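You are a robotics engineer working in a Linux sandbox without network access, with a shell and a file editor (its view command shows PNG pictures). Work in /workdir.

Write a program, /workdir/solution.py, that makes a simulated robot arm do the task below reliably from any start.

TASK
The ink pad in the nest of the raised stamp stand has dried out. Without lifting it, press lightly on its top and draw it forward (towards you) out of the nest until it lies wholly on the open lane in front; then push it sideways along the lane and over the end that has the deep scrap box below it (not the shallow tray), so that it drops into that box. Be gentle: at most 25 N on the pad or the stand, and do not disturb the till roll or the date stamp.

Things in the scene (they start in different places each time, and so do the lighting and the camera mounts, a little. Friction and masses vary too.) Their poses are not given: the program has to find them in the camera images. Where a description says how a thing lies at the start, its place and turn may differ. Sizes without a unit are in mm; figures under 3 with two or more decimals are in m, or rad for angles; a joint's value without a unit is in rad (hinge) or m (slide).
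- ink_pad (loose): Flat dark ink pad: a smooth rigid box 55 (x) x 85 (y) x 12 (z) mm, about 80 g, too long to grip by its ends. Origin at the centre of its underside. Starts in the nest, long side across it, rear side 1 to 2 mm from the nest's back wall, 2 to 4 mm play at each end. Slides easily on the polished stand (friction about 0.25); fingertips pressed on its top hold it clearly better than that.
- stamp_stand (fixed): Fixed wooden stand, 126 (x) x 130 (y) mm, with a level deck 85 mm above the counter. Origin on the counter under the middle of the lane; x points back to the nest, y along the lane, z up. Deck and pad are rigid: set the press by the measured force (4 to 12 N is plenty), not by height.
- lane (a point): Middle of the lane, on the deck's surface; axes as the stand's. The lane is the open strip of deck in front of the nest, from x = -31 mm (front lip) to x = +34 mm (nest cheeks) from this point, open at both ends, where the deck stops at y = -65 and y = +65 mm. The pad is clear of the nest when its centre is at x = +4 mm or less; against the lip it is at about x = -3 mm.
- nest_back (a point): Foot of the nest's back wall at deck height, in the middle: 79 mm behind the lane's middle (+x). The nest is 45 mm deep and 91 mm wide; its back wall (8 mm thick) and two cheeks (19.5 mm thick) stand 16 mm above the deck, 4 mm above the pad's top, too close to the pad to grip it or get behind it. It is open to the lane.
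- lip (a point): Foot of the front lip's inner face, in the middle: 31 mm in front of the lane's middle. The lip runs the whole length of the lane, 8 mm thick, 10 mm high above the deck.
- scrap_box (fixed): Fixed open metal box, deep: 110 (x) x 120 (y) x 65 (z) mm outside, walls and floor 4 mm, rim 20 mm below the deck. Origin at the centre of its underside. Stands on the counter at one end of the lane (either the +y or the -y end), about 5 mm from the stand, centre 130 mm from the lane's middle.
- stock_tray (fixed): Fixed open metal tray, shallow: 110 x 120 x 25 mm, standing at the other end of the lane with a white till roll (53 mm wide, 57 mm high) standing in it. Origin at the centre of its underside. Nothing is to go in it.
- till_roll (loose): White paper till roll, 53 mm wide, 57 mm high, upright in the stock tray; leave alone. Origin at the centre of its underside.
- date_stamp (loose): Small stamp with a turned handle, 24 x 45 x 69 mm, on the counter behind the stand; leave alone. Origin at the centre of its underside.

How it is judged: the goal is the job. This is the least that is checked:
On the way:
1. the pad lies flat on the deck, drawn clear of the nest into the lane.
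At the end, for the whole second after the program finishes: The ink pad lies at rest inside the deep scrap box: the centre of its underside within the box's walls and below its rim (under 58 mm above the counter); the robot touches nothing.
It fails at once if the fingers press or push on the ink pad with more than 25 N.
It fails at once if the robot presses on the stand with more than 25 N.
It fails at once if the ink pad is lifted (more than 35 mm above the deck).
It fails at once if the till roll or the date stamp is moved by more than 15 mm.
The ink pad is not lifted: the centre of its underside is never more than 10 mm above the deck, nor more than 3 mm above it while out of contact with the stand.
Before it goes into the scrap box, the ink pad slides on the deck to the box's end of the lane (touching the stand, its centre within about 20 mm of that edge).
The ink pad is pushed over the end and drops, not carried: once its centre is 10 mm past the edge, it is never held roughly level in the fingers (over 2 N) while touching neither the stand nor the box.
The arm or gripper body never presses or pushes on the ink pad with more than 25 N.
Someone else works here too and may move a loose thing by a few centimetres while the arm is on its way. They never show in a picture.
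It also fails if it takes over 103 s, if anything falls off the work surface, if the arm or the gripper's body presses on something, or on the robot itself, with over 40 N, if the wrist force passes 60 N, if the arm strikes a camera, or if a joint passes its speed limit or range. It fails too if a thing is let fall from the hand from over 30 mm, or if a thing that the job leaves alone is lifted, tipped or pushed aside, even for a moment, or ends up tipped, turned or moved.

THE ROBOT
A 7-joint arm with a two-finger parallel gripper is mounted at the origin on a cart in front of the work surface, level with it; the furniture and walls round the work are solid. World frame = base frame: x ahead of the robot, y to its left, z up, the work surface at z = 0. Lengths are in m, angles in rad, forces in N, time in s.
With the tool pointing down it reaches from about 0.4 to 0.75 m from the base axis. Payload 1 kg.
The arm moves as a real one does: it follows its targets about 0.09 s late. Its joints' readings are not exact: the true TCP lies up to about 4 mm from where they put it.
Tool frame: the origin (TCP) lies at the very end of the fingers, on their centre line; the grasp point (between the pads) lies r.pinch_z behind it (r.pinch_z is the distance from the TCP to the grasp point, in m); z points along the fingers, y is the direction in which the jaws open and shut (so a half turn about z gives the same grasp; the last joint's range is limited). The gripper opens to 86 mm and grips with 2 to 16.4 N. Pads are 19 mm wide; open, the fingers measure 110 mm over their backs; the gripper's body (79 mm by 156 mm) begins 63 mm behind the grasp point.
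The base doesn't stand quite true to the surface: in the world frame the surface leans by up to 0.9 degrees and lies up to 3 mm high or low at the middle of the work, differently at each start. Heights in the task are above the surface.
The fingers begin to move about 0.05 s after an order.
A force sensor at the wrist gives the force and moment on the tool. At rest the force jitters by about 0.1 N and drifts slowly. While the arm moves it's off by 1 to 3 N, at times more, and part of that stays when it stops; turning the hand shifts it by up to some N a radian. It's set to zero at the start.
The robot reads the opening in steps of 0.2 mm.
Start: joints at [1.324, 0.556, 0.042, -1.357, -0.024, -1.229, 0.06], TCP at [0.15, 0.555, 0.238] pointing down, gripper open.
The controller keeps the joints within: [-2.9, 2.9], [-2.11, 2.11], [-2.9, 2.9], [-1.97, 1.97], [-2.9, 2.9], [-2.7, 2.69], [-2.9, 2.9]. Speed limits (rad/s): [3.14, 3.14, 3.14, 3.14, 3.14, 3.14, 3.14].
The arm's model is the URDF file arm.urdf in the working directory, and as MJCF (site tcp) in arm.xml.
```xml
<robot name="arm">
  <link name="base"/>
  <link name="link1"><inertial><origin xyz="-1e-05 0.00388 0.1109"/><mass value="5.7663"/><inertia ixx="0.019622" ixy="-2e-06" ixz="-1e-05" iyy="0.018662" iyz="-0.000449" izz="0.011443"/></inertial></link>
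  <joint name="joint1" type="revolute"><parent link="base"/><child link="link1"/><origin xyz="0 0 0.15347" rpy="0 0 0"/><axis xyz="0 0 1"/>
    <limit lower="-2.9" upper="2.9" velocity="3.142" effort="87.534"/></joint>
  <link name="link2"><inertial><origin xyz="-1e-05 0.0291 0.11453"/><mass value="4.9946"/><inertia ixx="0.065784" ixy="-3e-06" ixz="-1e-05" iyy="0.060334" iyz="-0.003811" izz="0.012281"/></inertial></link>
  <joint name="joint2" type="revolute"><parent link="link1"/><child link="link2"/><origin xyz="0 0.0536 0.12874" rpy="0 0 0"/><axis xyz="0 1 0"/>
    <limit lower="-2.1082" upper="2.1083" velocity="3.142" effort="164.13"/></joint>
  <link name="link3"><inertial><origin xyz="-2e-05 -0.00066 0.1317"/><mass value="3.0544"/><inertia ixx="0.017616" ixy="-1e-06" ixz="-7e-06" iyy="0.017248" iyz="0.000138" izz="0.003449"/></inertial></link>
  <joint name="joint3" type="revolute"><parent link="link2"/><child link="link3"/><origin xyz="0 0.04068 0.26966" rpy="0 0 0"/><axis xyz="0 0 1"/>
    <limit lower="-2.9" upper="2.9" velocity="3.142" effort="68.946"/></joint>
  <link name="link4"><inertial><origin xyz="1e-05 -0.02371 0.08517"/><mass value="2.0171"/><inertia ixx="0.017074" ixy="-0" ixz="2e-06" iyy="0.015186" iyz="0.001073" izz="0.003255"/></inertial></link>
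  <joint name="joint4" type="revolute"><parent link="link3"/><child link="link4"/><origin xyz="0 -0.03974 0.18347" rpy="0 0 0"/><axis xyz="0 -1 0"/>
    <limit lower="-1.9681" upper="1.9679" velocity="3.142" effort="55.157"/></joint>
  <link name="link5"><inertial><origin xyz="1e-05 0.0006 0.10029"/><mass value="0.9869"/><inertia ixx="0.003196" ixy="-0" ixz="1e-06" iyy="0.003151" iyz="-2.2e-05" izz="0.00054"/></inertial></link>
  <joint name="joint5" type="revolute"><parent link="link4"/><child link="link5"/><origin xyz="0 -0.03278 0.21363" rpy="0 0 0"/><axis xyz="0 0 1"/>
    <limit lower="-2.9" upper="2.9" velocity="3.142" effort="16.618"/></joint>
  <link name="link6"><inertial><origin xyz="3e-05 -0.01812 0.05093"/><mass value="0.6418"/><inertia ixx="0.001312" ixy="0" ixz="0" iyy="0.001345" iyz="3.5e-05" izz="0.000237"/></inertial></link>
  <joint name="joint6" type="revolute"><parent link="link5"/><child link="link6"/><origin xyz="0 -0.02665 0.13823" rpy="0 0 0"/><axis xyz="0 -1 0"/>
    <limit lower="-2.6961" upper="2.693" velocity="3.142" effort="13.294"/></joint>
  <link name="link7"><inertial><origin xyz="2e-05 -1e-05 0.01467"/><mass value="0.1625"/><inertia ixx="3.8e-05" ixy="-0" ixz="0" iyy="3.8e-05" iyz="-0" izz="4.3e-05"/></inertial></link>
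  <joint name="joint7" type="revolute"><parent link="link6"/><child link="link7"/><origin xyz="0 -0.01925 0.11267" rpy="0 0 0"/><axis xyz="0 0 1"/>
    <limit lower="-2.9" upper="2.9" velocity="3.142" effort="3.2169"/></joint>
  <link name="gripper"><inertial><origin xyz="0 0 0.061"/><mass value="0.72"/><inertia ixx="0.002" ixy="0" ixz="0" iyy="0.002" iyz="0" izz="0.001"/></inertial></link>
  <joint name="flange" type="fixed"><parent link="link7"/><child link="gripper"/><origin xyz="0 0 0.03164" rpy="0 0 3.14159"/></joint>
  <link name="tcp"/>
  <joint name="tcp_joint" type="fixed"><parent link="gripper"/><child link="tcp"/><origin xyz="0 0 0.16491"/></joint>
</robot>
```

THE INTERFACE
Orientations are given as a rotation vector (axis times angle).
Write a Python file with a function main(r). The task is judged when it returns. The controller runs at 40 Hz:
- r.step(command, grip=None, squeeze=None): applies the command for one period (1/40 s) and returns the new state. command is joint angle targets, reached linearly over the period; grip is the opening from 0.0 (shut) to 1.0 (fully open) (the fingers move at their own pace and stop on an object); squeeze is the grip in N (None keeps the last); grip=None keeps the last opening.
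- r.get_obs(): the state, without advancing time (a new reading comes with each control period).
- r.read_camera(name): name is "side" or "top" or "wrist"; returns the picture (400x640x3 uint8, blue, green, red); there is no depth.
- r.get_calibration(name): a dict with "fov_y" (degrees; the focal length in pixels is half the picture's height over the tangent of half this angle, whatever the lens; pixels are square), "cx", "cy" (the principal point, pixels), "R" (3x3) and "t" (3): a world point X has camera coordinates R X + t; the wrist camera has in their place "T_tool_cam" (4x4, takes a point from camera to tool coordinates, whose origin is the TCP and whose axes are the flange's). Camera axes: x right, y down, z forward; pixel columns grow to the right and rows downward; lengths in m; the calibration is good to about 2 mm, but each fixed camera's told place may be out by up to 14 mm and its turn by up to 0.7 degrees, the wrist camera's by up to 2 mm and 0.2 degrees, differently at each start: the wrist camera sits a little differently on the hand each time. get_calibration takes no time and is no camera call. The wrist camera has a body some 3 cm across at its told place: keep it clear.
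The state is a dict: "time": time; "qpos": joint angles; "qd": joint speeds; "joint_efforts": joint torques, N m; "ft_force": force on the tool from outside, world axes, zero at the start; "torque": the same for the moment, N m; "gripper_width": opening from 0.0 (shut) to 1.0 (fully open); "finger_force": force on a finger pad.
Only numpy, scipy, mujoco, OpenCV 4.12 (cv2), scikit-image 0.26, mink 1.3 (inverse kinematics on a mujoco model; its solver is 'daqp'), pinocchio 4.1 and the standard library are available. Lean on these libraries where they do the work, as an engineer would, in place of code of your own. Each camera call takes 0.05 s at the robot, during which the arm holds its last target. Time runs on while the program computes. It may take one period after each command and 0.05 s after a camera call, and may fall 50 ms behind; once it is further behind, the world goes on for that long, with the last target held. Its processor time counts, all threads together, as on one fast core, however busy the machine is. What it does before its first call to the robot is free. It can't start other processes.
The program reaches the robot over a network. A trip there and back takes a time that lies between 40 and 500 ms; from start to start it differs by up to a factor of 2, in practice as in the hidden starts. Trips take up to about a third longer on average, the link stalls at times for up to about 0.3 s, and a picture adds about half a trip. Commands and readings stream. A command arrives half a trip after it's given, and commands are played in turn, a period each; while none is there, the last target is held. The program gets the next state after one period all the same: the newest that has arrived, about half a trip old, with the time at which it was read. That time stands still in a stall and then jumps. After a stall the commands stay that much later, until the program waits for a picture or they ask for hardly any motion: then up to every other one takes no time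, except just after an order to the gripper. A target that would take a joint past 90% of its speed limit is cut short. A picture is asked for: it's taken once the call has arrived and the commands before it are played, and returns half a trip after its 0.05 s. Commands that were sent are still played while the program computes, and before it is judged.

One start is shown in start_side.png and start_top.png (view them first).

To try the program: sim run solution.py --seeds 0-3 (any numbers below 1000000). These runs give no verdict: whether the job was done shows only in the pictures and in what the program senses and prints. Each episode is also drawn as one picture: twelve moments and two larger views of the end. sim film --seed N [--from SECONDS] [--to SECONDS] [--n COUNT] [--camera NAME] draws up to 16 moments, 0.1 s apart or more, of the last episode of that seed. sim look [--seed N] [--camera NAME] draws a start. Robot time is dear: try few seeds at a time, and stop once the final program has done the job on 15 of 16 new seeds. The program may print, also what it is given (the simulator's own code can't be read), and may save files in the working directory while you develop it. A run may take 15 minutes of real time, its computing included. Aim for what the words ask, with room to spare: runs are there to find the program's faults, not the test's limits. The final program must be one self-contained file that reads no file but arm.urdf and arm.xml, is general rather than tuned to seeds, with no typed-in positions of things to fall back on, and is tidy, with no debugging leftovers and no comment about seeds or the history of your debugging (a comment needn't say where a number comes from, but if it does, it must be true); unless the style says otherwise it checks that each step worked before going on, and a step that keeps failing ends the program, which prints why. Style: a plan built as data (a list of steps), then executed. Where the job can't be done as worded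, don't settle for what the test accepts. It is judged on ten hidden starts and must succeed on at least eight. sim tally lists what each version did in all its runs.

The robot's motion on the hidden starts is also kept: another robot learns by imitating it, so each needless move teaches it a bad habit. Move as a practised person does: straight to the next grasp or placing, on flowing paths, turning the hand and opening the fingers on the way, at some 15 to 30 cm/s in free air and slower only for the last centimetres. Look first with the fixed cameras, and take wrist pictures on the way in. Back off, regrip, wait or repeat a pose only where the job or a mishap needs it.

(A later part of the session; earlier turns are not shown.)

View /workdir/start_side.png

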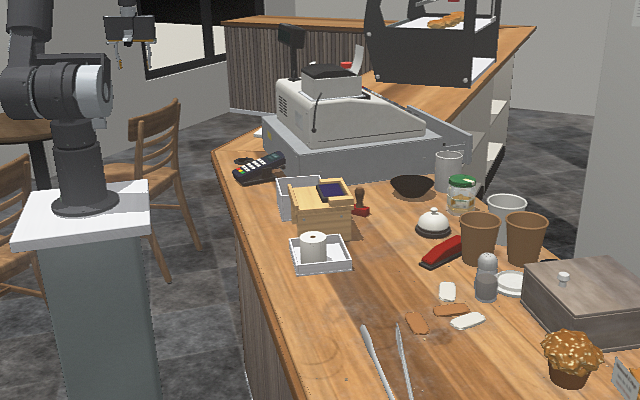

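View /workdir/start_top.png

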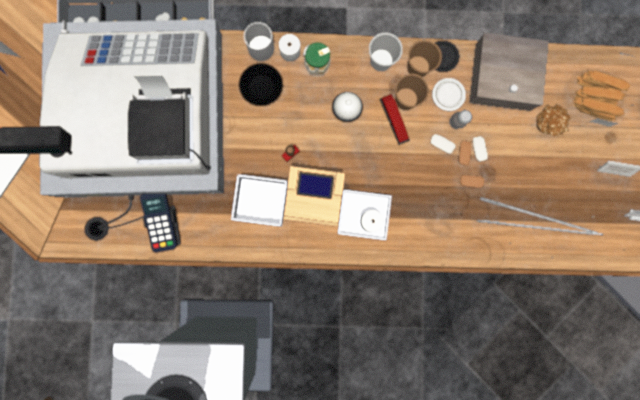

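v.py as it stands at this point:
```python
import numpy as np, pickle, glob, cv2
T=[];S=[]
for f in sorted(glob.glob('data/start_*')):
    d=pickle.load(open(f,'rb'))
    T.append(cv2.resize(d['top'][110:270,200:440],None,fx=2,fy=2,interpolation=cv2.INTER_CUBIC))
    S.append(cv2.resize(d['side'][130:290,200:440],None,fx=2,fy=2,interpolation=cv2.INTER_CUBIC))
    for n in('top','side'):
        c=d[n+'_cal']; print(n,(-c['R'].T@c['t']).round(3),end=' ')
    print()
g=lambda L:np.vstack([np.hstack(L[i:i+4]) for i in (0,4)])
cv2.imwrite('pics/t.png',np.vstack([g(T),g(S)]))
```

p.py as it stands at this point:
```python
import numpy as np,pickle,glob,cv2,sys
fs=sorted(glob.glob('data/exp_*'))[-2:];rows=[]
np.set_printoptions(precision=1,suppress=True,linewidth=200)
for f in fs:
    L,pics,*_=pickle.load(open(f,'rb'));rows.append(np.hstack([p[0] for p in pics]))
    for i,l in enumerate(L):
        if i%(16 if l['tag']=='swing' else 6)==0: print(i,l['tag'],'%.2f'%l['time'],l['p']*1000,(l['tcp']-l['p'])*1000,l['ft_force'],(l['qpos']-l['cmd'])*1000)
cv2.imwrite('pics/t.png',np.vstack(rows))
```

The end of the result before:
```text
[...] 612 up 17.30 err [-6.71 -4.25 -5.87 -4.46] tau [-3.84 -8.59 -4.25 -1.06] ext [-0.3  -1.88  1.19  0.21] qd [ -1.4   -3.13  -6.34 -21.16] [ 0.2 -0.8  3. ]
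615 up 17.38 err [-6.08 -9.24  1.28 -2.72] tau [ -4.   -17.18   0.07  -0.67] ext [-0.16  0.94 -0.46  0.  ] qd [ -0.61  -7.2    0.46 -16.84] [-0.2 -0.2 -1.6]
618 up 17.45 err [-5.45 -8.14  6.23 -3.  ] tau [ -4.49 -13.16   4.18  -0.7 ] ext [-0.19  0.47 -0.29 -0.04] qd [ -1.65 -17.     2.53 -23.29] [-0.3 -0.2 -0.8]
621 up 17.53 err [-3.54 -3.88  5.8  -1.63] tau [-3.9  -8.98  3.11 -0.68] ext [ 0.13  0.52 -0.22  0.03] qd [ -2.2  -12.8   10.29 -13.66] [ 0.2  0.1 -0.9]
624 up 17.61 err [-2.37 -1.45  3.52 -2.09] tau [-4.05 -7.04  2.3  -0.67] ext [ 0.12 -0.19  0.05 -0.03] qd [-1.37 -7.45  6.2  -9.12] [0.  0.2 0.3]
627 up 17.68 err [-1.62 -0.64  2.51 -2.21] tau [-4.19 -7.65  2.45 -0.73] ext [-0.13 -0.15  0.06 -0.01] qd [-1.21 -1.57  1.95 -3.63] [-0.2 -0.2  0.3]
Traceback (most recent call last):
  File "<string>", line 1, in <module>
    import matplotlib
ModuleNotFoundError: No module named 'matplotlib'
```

```bash
cd /workdir; cat > drop.py <<'E'
import mujoco,numpy as np
def run(v,mu,stop):
    x=f'''<mujoco><option timestep="0.001" cone="elliptic"/><default><geom friction="{mu}" solref="0.005 1"/></default><worldbody>
<geom type="box" size=".063 .065 .0425" pos=".024 0 .0425"/>
<geom type="box" size=".055 .06 .002" pos="0 .13 .002" friction=".5"/>
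<geom type="box" size=".055 .002 .0325" pos="0 .072 .0325" friction=".5"/><geom type="box" size=".055 .002 .0325" pos="0 .188 .0325" friction=".5"/>
<body pos="0 0 .091"><freejoint/><geom type="box" size=".0275 .0425 .006" mass=".08"/></body>
<body pos="0 -.06 .121"><joint type="slide" axis="0 1 0" armature="100"/><geom type="box" size=".012 .0095 .03" friction="1"/></body></worldbody></mujoco>'''
    m=mujoco.MjModel.from_xml_string(x);d=mujoco.MjData(m);zm=0
    for i in range(4500):
        y=d.qpos[7]-.06; d.qvel[6]=min(v,.4*d.time,np.sqrt(max(0,2*.5*(stop-y))));mujoco.mj_step(m,d)
    R=d.xmat[1].reshape(3,3);u=d.xpos[1]-.006*R[:,2]
    return '%4.0f %3.0f %4.0f|'%(u[1]*1e3,u[2]*1e3,np.degrees(np.arccos(np.clip(R[2,2],-1,1))))
for stop in(.03,.045,.06):
  for v in(.04,.08,.12,.16,.2,.25): print(stop,v,*[run(v,mu,stop) for mu in(.17,.25,.35)])
E
python drop.py
cat > solution.py <<'E'
"""Draw the dried-out ink pad out of its nest and push it off the lane into the scrap box.

The hand points down throughout, jaws nearly shut and lying across the lane, with the wrist
camera on the scrap box's side. Lengths are in m, angles in rad, forces in N.
"""
from collections import namedtuple
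from dataclasses import dataclass

import cv2
import mink
import mujoco
import numpy as np
from scipy.interpolate import BPoly
from scipy.ndimage import map_coordinates
from scipy.optimize import least_squares
from scipy.spatial.transform import Rotation

# Sizes of the things. Places are in the stand's axes, from the middle of the lane.
DECK_HEIGHT = 0.085
PAD_HALF = np.array([0.0275, 0.0425])
PAD_HEIGHT = 0.012
FELT_SIZE = np.array([0.045, 0.075])      # the blue part of the pad's top
PAD_IN_NEST_X = 0.050
LIP_X, CHEEK_X, DECK_END = -0.031, 0.034, 0.065
BIN_Y = 0.130                             # centre of the scrap box, and of the tray
BOX_HALF = np.array([0.055, 0.060])
BOX_RIM_Z = -0.020
ROLL_TOP_Z = -0.024
FINGER_HALF_WIDTH = 0.0095

# Motion.
DT = 1 / 40
JAW_OPENING = 0.14
SWING_RADIUS = 0.44                       # keeps the hand in front of the things on the counter
TRAVEL_SPEED, NEAR_SPEED, DRAW_SPEED, PUSH_SPEED = 0.30, 0.18, 0.07, 0.16
ACCELERATION = 0.45
GLIDE = np.array([-0.009, 0.0, -0.004])   # velocity for landing on the pad
GLIDE_HEIGHT = 0.004                      # the glide starts this far above the pad
GLIDE_DEPTH = 0.007                       # and is given up this far below it
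MAX_LEAD = 0.0026                         # how far the target may sink below the reported TCP
TOUCH_FORCE = 2.0
PRESS_DEPTH = 0.0020                      # the arm gives about 1 mm for 3 N
FORCE_LIMIT = 18.0
PUSH_GAP = 0.008                          # between fingers and pad when lowering behind it


class StepFailed(Exception):
    """A step did not work; the message says why."""


@dataclass
class Frame:
    """A level frame in the world."""
    origin: np.ndarray
    yaw: float

    def direction(self, local):
        c, s = np.cos(self.yaw), np.sin(self.yaw)
        return np.asarray(local) @ np.array([[c, s, 0], [-s, c, 0], [0, 0, 1]])

    def world(self, local):
        return self.origin + self.direction(local)

    def local(self, world):
        return (np.asarray(world) - self.origin) @ self.direction(np.eye(3)).T

    def moved(self, shift, turn=0.0):
        return Frame(self.world(shift), self.yaw + turn)


# ---------------------------------------------------------------- seeing

class View:
    """A picture and the camera that took it (camera coordinates = rotation @ world + shift)."""

    def __init__(self, image, calibration, rotation, shift):
        self.image = cv2.GaussianBlur(image.astype(np.float32), (0, 0), 0.8)
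        self.focal = image.shape[0] / 2 / np.tan(np.radians(calibration["fov_y"]) / 2)
        self.centre = np.array([calibration["cx"], calibration["cy"]])
        self.rotation, self.shift = np.asarray(rotation), np.asarray(shift)
        self.position = -self.rotation.T @ self.shift

    def project(self, points):
        camera = points @ self.rotation.T + self.shift
        return self.centre + self.focal * camera[..., :2] / camera[..., 2:]

    def on_plane(self, pixels, z):
        rays = np.c_[(pixels - self.centre) / self.focal, np.ones(len(pixels))] @ self.rotation
        return self.position + rays * (z - self.position[2]) / rays[:, 2:]

    def sample(self, points, channel):
        """One colour channel's values at world points; NaN outside the picture."""
        pixels = self.project(points)
        return map_coordinates(self.image[..., channel], [pixels[..., 1], pixels[..., 0]],
                               order=1, cval=np.nan)


def grid(half_x, half_y, z, pitch):
    x, y = np.meshgrid(np.arange(-half_x, half_x, pitch), np.arange(-half_y, half_y, pitch))
    return np.stack([x, y, np.full_like(x, z)], axis=-1)


def felt_patches(view, z):
    """Rough frames of the blue patches at height z that could be the pad's felt, best first."""
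    blue, green = view.image[..., 0], view.image[..., 1]
    blueness = (blue - green) / (blue + green + 10)
    count, labels, stats, _ = cv2.connectedComponentsWithStats((blueness > 0.1).astype(np.uint8))
    pixel_area = ((view.position[2] - z) / view.focal) ** 2
    found = []
    for label in range(1, count):
        if not 0.4 < stats[label, cv2.CC_STAT_AREA] * pixel_area / FELT_SIZE.prod() < 2:
            continue
        patch = labels == label
        points = view.on_plane(np.argwhere(patch)[:, ::-1], z)[:, :2]
        centre, size, angle = cv2.minAreaRect(points.astype(np.float32))
        yaw = np.radians(angle if size[0] < size[1] else angle + 90)
        misfit = np.abs(np.sort(size) - FELT_SIZE).max()
        if misfit < 0.02:
            frame = Frame(np.r_[centre, z], (yaw + np.pi / 2) % np.pi - np.pi / 2)
            found.append((blueness[patch].mean() - 10 * misfit, frame))
    return [frame for _, frame in sorted(found, key=lambda item: -item[0])]


def roll_core_contrast(view, stand, side):
    """Contrast of the darkest dot on a light ground at one end of the lane: the roll's core."""
    centres = grid(0.036, 0.040, ROLL_TOP_Z, 0.002) + [0, side * BIN_Y, 0]
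    angles = np.linspace(0, 2 * np.pi, 12, endpoint=False)
    ring = 0.014 * np.c_[np.cos(angles), np.sin(angles), np.zeros(12)]
    middle = view.sample(stand.world(centres), 0)
    around = view.sample(stand.world(centres[..., None, :] + ring), 0).min(axis=-1)
    return np.nan_to_num((around - middle) / (around + 40)).max()


def edge_points(edges, count):
    """Points and level normals along straight edges, each given by its two ends."""
    ends = np.asarray(edges, float)
    along = ends[:, 1] - ends[:, 0]
    points = ends[:, :1] + np.linspace(0.1, 0.9, count)[:, None] * along[:, None]
    normals = np.cross(along, [0, 0, 1]) / np.linalg.norm(along, axis=1, keepdims=True)
    return points.reshape(-1, 3), np.repeat(normals, count, axis=0)


def pad_corners():
    return np.c_[PAD_HALF * [[1, -1], [1, 1], [-1, 1], [-1, -1]], np.zeros(4)]


def fit_pad(view, pad, fit_height):
    """Refine the frame of the pad's top against its dark outline on the wood."""
    corners = pad_corners()
    points, normals = edge_points(np.stack([corners, np.roll(corners, -1, axis=0)], axis=1), 20)
    # Where the camera sees a side of the pad, the outline is that side's lower edge.
    points[np.sum((pad.local(view.position) - points) * normals, axis=1) > 0, 2] = -PAD_HEIGHT
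    for reach in (0.008, 0.003, 0.002):
        offsets = np.arange(-reach, reach, 0.00025)
        lines = points[:, None] + offsets[:, None] * normals[:, None]
        rise = np.gradient(np.sqrt(view.sample(pad.world(lines), 2)), axis=1)
        rise = np.nan_to_num(rise, nan=0.0)
        seen = rise.max(axis=1) > 0.15
        if seen.sum() < 30:
            return None
        pixels = view.project(pad.world(lines[np.arange(len(lines)), rise.argmax(axis=1)]))[seen]
        across = (view.project(pad.world(points + 0.001 * normals))
                  - view.project(pad.world(points)))[seen]
        across /= np.linalg.norm(across, axis=1, keepdims=True)

        def shifted(p):
            return pad.moved([p[0], p[1], p[2] * fit_height], p[3])

        def errors(p):
            return np.sum((view.project(shifted(p).world(points[seen])) - pixels) * across, axis=1)

        fit = least_squares(errors, np.zeros(4), loss="cauchy", f_scale=0.7, x_scale=0.001,
                            max_nfev=12)
        pad = shifted(fit.x)
    return pad if np.sum(np.abs(fit.fun) < 1.5) >= 36 else None


def find_pad(view, z, fit_height=False):
    for patch in felt_patches(view, z):
        pad = fit_pad(view, patch, fit_height)
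        if pad is not None:
            return pad
    raise StepFailed("the wrist camera does not see the pad on the stand")


def fit_stand(view, guess, side):
    return guess


def dark_area_in_box(view, stand, side):
    """Area of the scrap box's light floor that is covered by something dark."""
    pitch = 0.002
    floor = grid(*(BOX_HALF - 0.004), 0.010 - DECK_HEIGHT, pitch) + [0, side * BIN_Y, 0]
    green = view.sample(stand.world(floor), 1)
    green = green[np.isfinite(green)]
    return np.sum(green < 70) * pitch ** 2


# ---------------------------------------------------------------- moving

def bezier(*controls):
    return BPoly(np.array(controls)[:, None], [0, 1])(np.linspace(0, 1, 80))


def swing(start, goal):
    """A path round the base that draws in to SWING_RADIUS half way."""
    u = np.linspace(0, 1, 200)
    ends = np.array([start, goal])
    radii = np.hypot(ends[:, 0], ends[:, 1])
    bearing = np.interp(u, [0, 1], np.arctan2(ends[:, 1], ends[:, 0]))
    radius = np.interp(u, [0, 1], radii) - 4 * u * (1 - u) * max(radii.mean() - SWING_RADIUS, 0)
    return np.c_[radius * np.cos(bearing), radius * np.sin(bearing),
                 np.interp(u, [0, 1], ends[:, 2])]


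def progress(length, speed, first, last):
    """Share of a path covered after each period, with smooth changes of speed at its ends."""
    peak = min(speed, np.sqrt(ACCELERATION * length + (first ** 2 + last ** 2) / 2))
    rise, fall = (max(peak - v, 1e-6) / ACCELERATION for v in (first, last))
    cruise = max(length - rise * (peak + first) / 2 - fall * (peak + last) / 2, 0) / peak
    total = rise + cruise + fall
    count = int(np.ceil(total / DT))
    t = (np.arange(count) + 0.5) * total / count
    speeds = (peak - (peak - first) * np.cos(np.pi / 2 * np.minimum(t / rise, 1)) ** 2
              - (peak - last) * np.cos(np.pi / 2 * np.minimum((total - t) / fall, 1)) ** 2)
    return np.cumsum(speeds) / speeds.sum()


class Arm:
    """Cartesian control of the downward-pointing hand."""

    def __init__(self, r):
        self.r = r
        model = mujoco.MjModel.from_xml_path("arm.xml")
        self.commanded, self.reported = mink.Configuration(model), mink.Configuration(model)
        self.limits = [mink.ConfigurationLimit(model)]
        self.hand_task = mink.FrameTask("tcp", "site", position_cost=1.0, orientation_cost=0.5)
        self.elbow_task = mink.PostureTask(model, cost=[0, 0, 0.02, 0, 0, 0, 0])
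        self.state = r.get_obs()
        self.commanded.update(self.state["qpos"])
        self.elbow_task.set_target(self.state["qpos"])
        pose = self.pose()
        self.target = pose[:3, 3]
        self.yaw = np.arctan2(pose[1, 0], pose[0, 0])
        self.tilt = (self.downward().inv() * Rotation.from_matrix(pose[:3, :3])).as_rotvec()
        self.force_zero = self.state["ft_force"]
        self.trace = []                   # (TCP, force) as reported since the last picture

    def downward(self):
        return Rotation.from_euler("ZX", [self.yaw, np.pi])

    def pose(self):
        self.reported.update(self.state["qpos"])
        return self.reported.get_transform_frame_to_world("tcp", "site").as_matrix()

    def step(self, target, force_limit=np.inf):
        self.target = target
        turn = mink.SO3.from_matrix((self.downward() * Rotation.from_rotvec(self.tilt)).as_matrix())
        self.hand_task.set_target(mink.SE3.from_rotation_and_translation(turn, target))
        for _ in range(2):
            change = mink.solve_ik(self.commanded, [self.hand_task, self.elbow_task], 1.0, "daqp",
                                   damping=1e-6, limits=self.limits)
            self.commanded.integrate_inplace(change, 1.0)
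        self.state = self.r.step(self.commanded.q, grip=JAW_OPENING)
        force = self.state["ft_force"] - self.force_zero
        self.trace.append((self.pose()[:3, 3], force))
        if np.linalg.norm(force) > force_limit:
            raise StepFailed(f"the hand met {np.linalg.norm(force):.0f} N")

    def follow(self, path, speed, first=0.0, last=0.0, yaw=None, force_limit=np.inf):
        """Move along a path, entering it at speed `first` and leaving it at speed `last`."""
        distance = np.r_[0, np.cumsum(np.linalg.norm(np.diff(path, axis=0), axis=1))]
        start_yaw, start_tilt = self.yaw, self.tilt
        for share in progress(distance[-1], speed, first, last):
            if yaw is not None:
                self.yaw = start_yaw + share * (yaw - start_yaw)
            self.tilt = (1 - share) * start_tilt
            self.step(np.array([np.interp(share * distance[-1], distance, axis)
                                for axis in path.T]), force_limit)

    def wrist_view(self):
        for _ in range(4):                # the arm follows its targets about 0.1 s late
            self.step(self.target)
        image = self.r.read_camera("wrist")
        self.state = self.r.get_obs()
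        self.force_zero, self.trace = self.state["ft_force"], []
        calibration = self.r.get_calibration("wrist")
        to_camera = np.linalg.inv(self.pose() @ calibration["T_tool_cam"])
        return View(image, calibration, to_camera[:3, :3], to_camera[:3, 3])

    def top_view(self):
        calibration = self.r.get_calibration("top")
        return View(self.r.read_camera("top"), calibration, calibration["R"], calibration["t"])


# ---------------------------------------------------------------- the job

class Job:
    """The steps of the job, and what is known of the scene."""

    def __init__(self, r):
        self.arm = Arm(r)
        self.stand = None                 # Frame: middle of the lane, on the deck
        self.side = 0                     # sign of the stand's y at the scrap box
        self.pad = None                   # Frame: middle of the pad's top, from the wrist camera
        self.deck_z = None                # height of the deck for the fingertips, found by touch
        self.pad_in_box = False

    def hand_yaw(self):
        return self.stand.yaw + self.side * np.pi / 2

    def pad_top_z(self):
        return (self.stand.origin[2] if self.deck_z is None else self.deck_z) + PAD_HEIGHT

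    def at(self, x, y, height):
        """World point at (x, y) of the stand, `height` above the level of the pad's top."""
        return np.r_[self.stand.world([x, y, 0])[:2], self.pad_top_z() + height]

    def pad_outline(self):
        return self.stand.local(self.pad.world(pad_corners()))

    def survey(self):
        """Find the stand by the pad in its nest, and the box as the end without the till roll."""
        view = self.arm.top_view()
        for pad in felt_patches(view, DECK_HEIGHT + PAD_HEIGHT):
            stand = pad.moved([-PAD_IN_NEST_X, 0, -PAD_HEIGHT])
            core = {side: roll_core_contrast(view, stand, side) for side in (1, -1)}
            box, tray = sorted(core, key=core.get)
            if core[tray] > max(0.12, 2 * core[box]):
                self.stand, self.side = stand, box
                return
        raise StepFailed("the top camera shows no ink pad with a till roll at one end of its lane")

    def reach_and_look(self):
        goal = self.at(PAD_IN_NEST_X + 0.020, -self.side * 0.020, 0.090)
        if np.linalg.norm(goal - self.arm.target) > 0.001:
            self.arm.follow(swing(self.arm.target, goal), TRAVEL_SPEED, yaw=self.hand_yaw())
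        view = self.arm.wrist_view()
        pad = find_pad(view, self.pad_top_z(), fit_height=True)
        guess = pad.moved([-PAD_IN_NEST_X, 0, -PAD_HEIGHT])
        self.stand, self.pad = fit_stand(view, guess, self.side), pad

    def land_on_pad(self):
        """Glide onto the pad's top and return where the fingertips touched.

        Landing in the direction of the draw keeps every joint turning one way: a joint that
        reverses under load would add its friction to the press.
        """
        arm, velocity = self.arm, self.stand.direction(GLIDE)
        x, y, _ = self.stand.local(self.pad.origin)
        start = self.at(x - 0.004, y, 0) + velocity * GLIDE_HEIGHT / GLIDE[2]
        flare = start - 2.0 * velocity
        above = np.r_[flare[:2], self.pad_top_z() + 0.035]
        arm.follow(bezier(arm.target, above, flare, start), NEAR_SPEED,
                   last=np.linalg.norm(velocity), yaw=self.hand_yaw(), force_limit=FORCE_LIMIT)
        deadline = arm.state["time"] + 8.0
        while arm.target[2] > self.pad_top_z() - GLIDE_DEPTH and arm.state["time"] < deadline:
            tcp = arm.trace[-1][0]
            # Readings arrive late, so the target's lead over them is what bounds the force.
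            lowest = min(tcp[2], start[2]) - MAX_LEAD
            share = np.clip((arm.target[2] - lowest) / (-velocity[2] * DT), 0, 1)
            arm.step(arm.target + share * velocity * DT, FORCE_LIMIT)
            free = [force[2] for place, force in arm.trace if place[2] > start[2]][-12:]
            if all(place[2] < start[2] + 0.002 and force[2] - np.median(free) > TOUCH_FORCE
                   for place, force in arm.trace[-2:]):
                return arm.trace[-2][0]
        raise StepFailed("the fingertips did not meet the pad")

    def draw(self):
        """Press on the pad, draw it up to the lip, and look at it from behind its end."""
        arm = self.arm
        x, y, _ = self.stand.local(self.pad.origin)
        touch = self.land_on_pad()
        self.deck_z = touch[2] - PAD_HEIGHT
        end = touch + self.stand.direction([LIP_X + PAD_HALF[0] - x - 0.001, -y, -PRESS_DEPTH])
        pressed = np.r_[arm.target[:2], end[2]] + self.stand.direction([-0.002, 0, 0])
        arm.follow(bezier(arm.target, pressed, pressed, end), DRAW_SPEED,
                   first=np.linalg.norm(GLIDE), force_limit=FORCE_LIMIT)
        behind = self.at(LIP_X + PAD_HALF[0],
                         -self.side * (PAD_HALF[1] + FINGER_HALF_WIDTH + PUSH_GAP), 0.014)
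        arm.follow(bezier(end, end + [0, 0, 0.030], behind + [0, 0, 0.012], behind), NEAR_SPEED)
        self.pad = find_pad(arm.wrist_view(), self.stand.origin[2] + PAD_HEIGHT)

    def push(self):
        """Lower the fingers behind the pad, sweep it over the end, and look into the box."""
        arm, side = self.arm, self.side
        x = self.stand.local(self.pad.origin)[0]
        y = (side * self.pad_outline()[:, 1]).min() - FINGER_HALF_WIDTH - PUSH_GAP
        low = -PAD_HEIGHT / 2
        corner, contact = self.at(x, side * y, low), self.at(x, side * (y + PUSH_GAP), low)
        above = np.r_[corner[:2], arm.target[2]]
        arm.follow(bezier(arm.target, above, corner, corner, contact), NEAR_SPEED,
                   last=0.04, force_limit=FORCE_LIMIT)
        leave = self.at(x, side * 0.030, low)
        bend = self.at(x, side * 0.060, low)
        path = np.r_[bezier(contact, leave), bezier(leave, bend, bend + [0, 0, 0.060])[1:]]
        arm.follow(path, PUSH_SPEED, first=0.04, force_limit=FORCE_LIMIT)
        view = arm.wrist_view()
        self.pad_in_box = dark_area_in_box(view, self.stand, side) > 0.0005

    def pad_in_lane(self):
        return self.pad_outline()[:, 0].max() < CHEEK_X - 0.0025


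Step = namedtuple("Step", "name act done tries")

PLAN = [
    Step("find the stand", Job.survey, lambda job: job.stand is not None, 3),
    Step("reach over the nest", Job.reach_and_look, lambda job: job.pad is not None, 2),
    Step("draw the pad into the lane", Job.draw, Job.pad_in_lane, 3),
    Step("push the pad into the scrap box", Job.push, lambda job: job.pad_in_box, 1),
]


def main(r):
    job = Job(r)
    for step in PLAN:
        reason = "no result"
        for _ in range(step.tries):
            try:
                step.act(job)
            except StepFailed as failure:
                reason = failure
                job.arm.follow(bezier(job.arm.target, job.arm.target + [0, 0, .03]), NEAR_SPEED)
                break
            if step.done(job):
                break
        if not step.done(job):
            print(f"Stopped: could not {step.name}: {reason}.")
            return
    print("Done: the ink pad is in the scrap box.")
E
cat > t2.py <<'E'
import pickle,glob,time,numpy as np,solution as S
for f in sorted(glob.glob('data/start_*')):
    d=pickle.load(open(f,'rb'));c=d['top_cal'];t=time.time();v=S.View(d['top'],c,c['R'],c['t'])
    for p in S.felt_patches(v,.097):
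        st=p.moved([-.05,0,-.012]);print(p.origin.round(3),round(np.degrees(p.yaw),1),[round(S.roll_core_contrast(v,st,s),2) for s in(1,-1)],round(time.time()-t,3))
for f in sorted(glob.glob('data/exp_*')):
    L,pics,*_=pickle.load(open(f,'rb'));print('touch',L[500]['tcp'][2])
    for im,c,o in pics:
        t=time.time();v=S.View(im,c,c['R'],c['t'])
        try:p=S.find_pad(v,.097,True);print((p.origin*1000).round(1),round(np.degrees(p.yaw),1),round(time.time()-t,3))
        except S.StepFailed as e:print(e)
E
python t2.py
```

```text
0.03 0.04  140  16  180|  142  16  180|  140  16  180|
0.03 0.08  143  16  180|  142  16  180|  139  16  180|
0.03 0.12   84  43   66|  143  16  180|  138  16  180|
0.03 0.16  142  16  180|  139  16  180|  142  16  180|
0.03 0.2  143  16  180|  143  16  180|  139  16  180|
0.03 0.25  143  16  180|  143  16  180|  139  16  180|
0.045 0.04  140  16  180|  142  16  180|  139  16  180|
0.045 0.08  142  16  180|   83  43   67|   85  42   65|
0.045 0.12   87  41   62|   87  41   61|   88  41   60|
0.045 0.16   87  41   61|   88  41   60|   89  40   59|
0.045 0.2   87  41   62|   86  42   62|   88  41   60|
0.045 0.25   87  41   61|   86  42   63|   88  41   59|
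0.06 0.04  140  16  180|  142  16  180|  139  16  180|
0.06 0.08  142  16  180|   83  43   67|   85  42   65|
0.06 0.12   87  41   62|   87  41   61|   88  41   60|
0.06 0.16   92  39   55|   93  39   54|   93  38   54|
0.06 0.2   92  39   56|   91  39   56|   94  38   54|
0.06 0.25   91  39   56|   93  38   54|   93  38   54|
[ 0.54  -0.354  0.097] -10.5 [np.float32(0.44), np.float32(0.01)] 0.019
[ 0.49  -0.355  0.097] 1.9 [np.float32(0.32), np.float32(0.0)] 0.017
[ 0.512 -0.258  0.097] 10.9 [np.float32(0.47), np.float32(0.0)] 0.016
[ 0.52  -0.365  0.097] -13.2 [np.float32(0.4), np.float32(0.0)] 0.01
[ 0.51  -0.419  0.097] -3.1 [np.float32(0.0), np.float32(0.42)] 0.009
[ 0.54  -0.41   0.097] -6.3 [np.float32(0.0), np.float32(0.44)] 0.01
[ 0.53  -0.405  0.097] -11.2 [np.float32(0.35), np.float32(0.0)] 0.01
[ 0.549 -0.395  0.097] -6.8 [np.float32(0.25), np.float32(0.0)] 0.01
touch 0.09883301642634723
[ 522.5 -276.7   95. ] 10.9 0.038
[ 522.5 -275.8   94.8] 11.1 0.023
[ 475.6 -282.4   95.8] 13.4 0.022
touch 0.10110361338883836
[ 511.7 -366.8   96.2] -12.9 0.024
[ 511.6 -366.7   97. ] -12.9 0.023
[ 466.2 -352.5   97.9] -12.5 0.022
```

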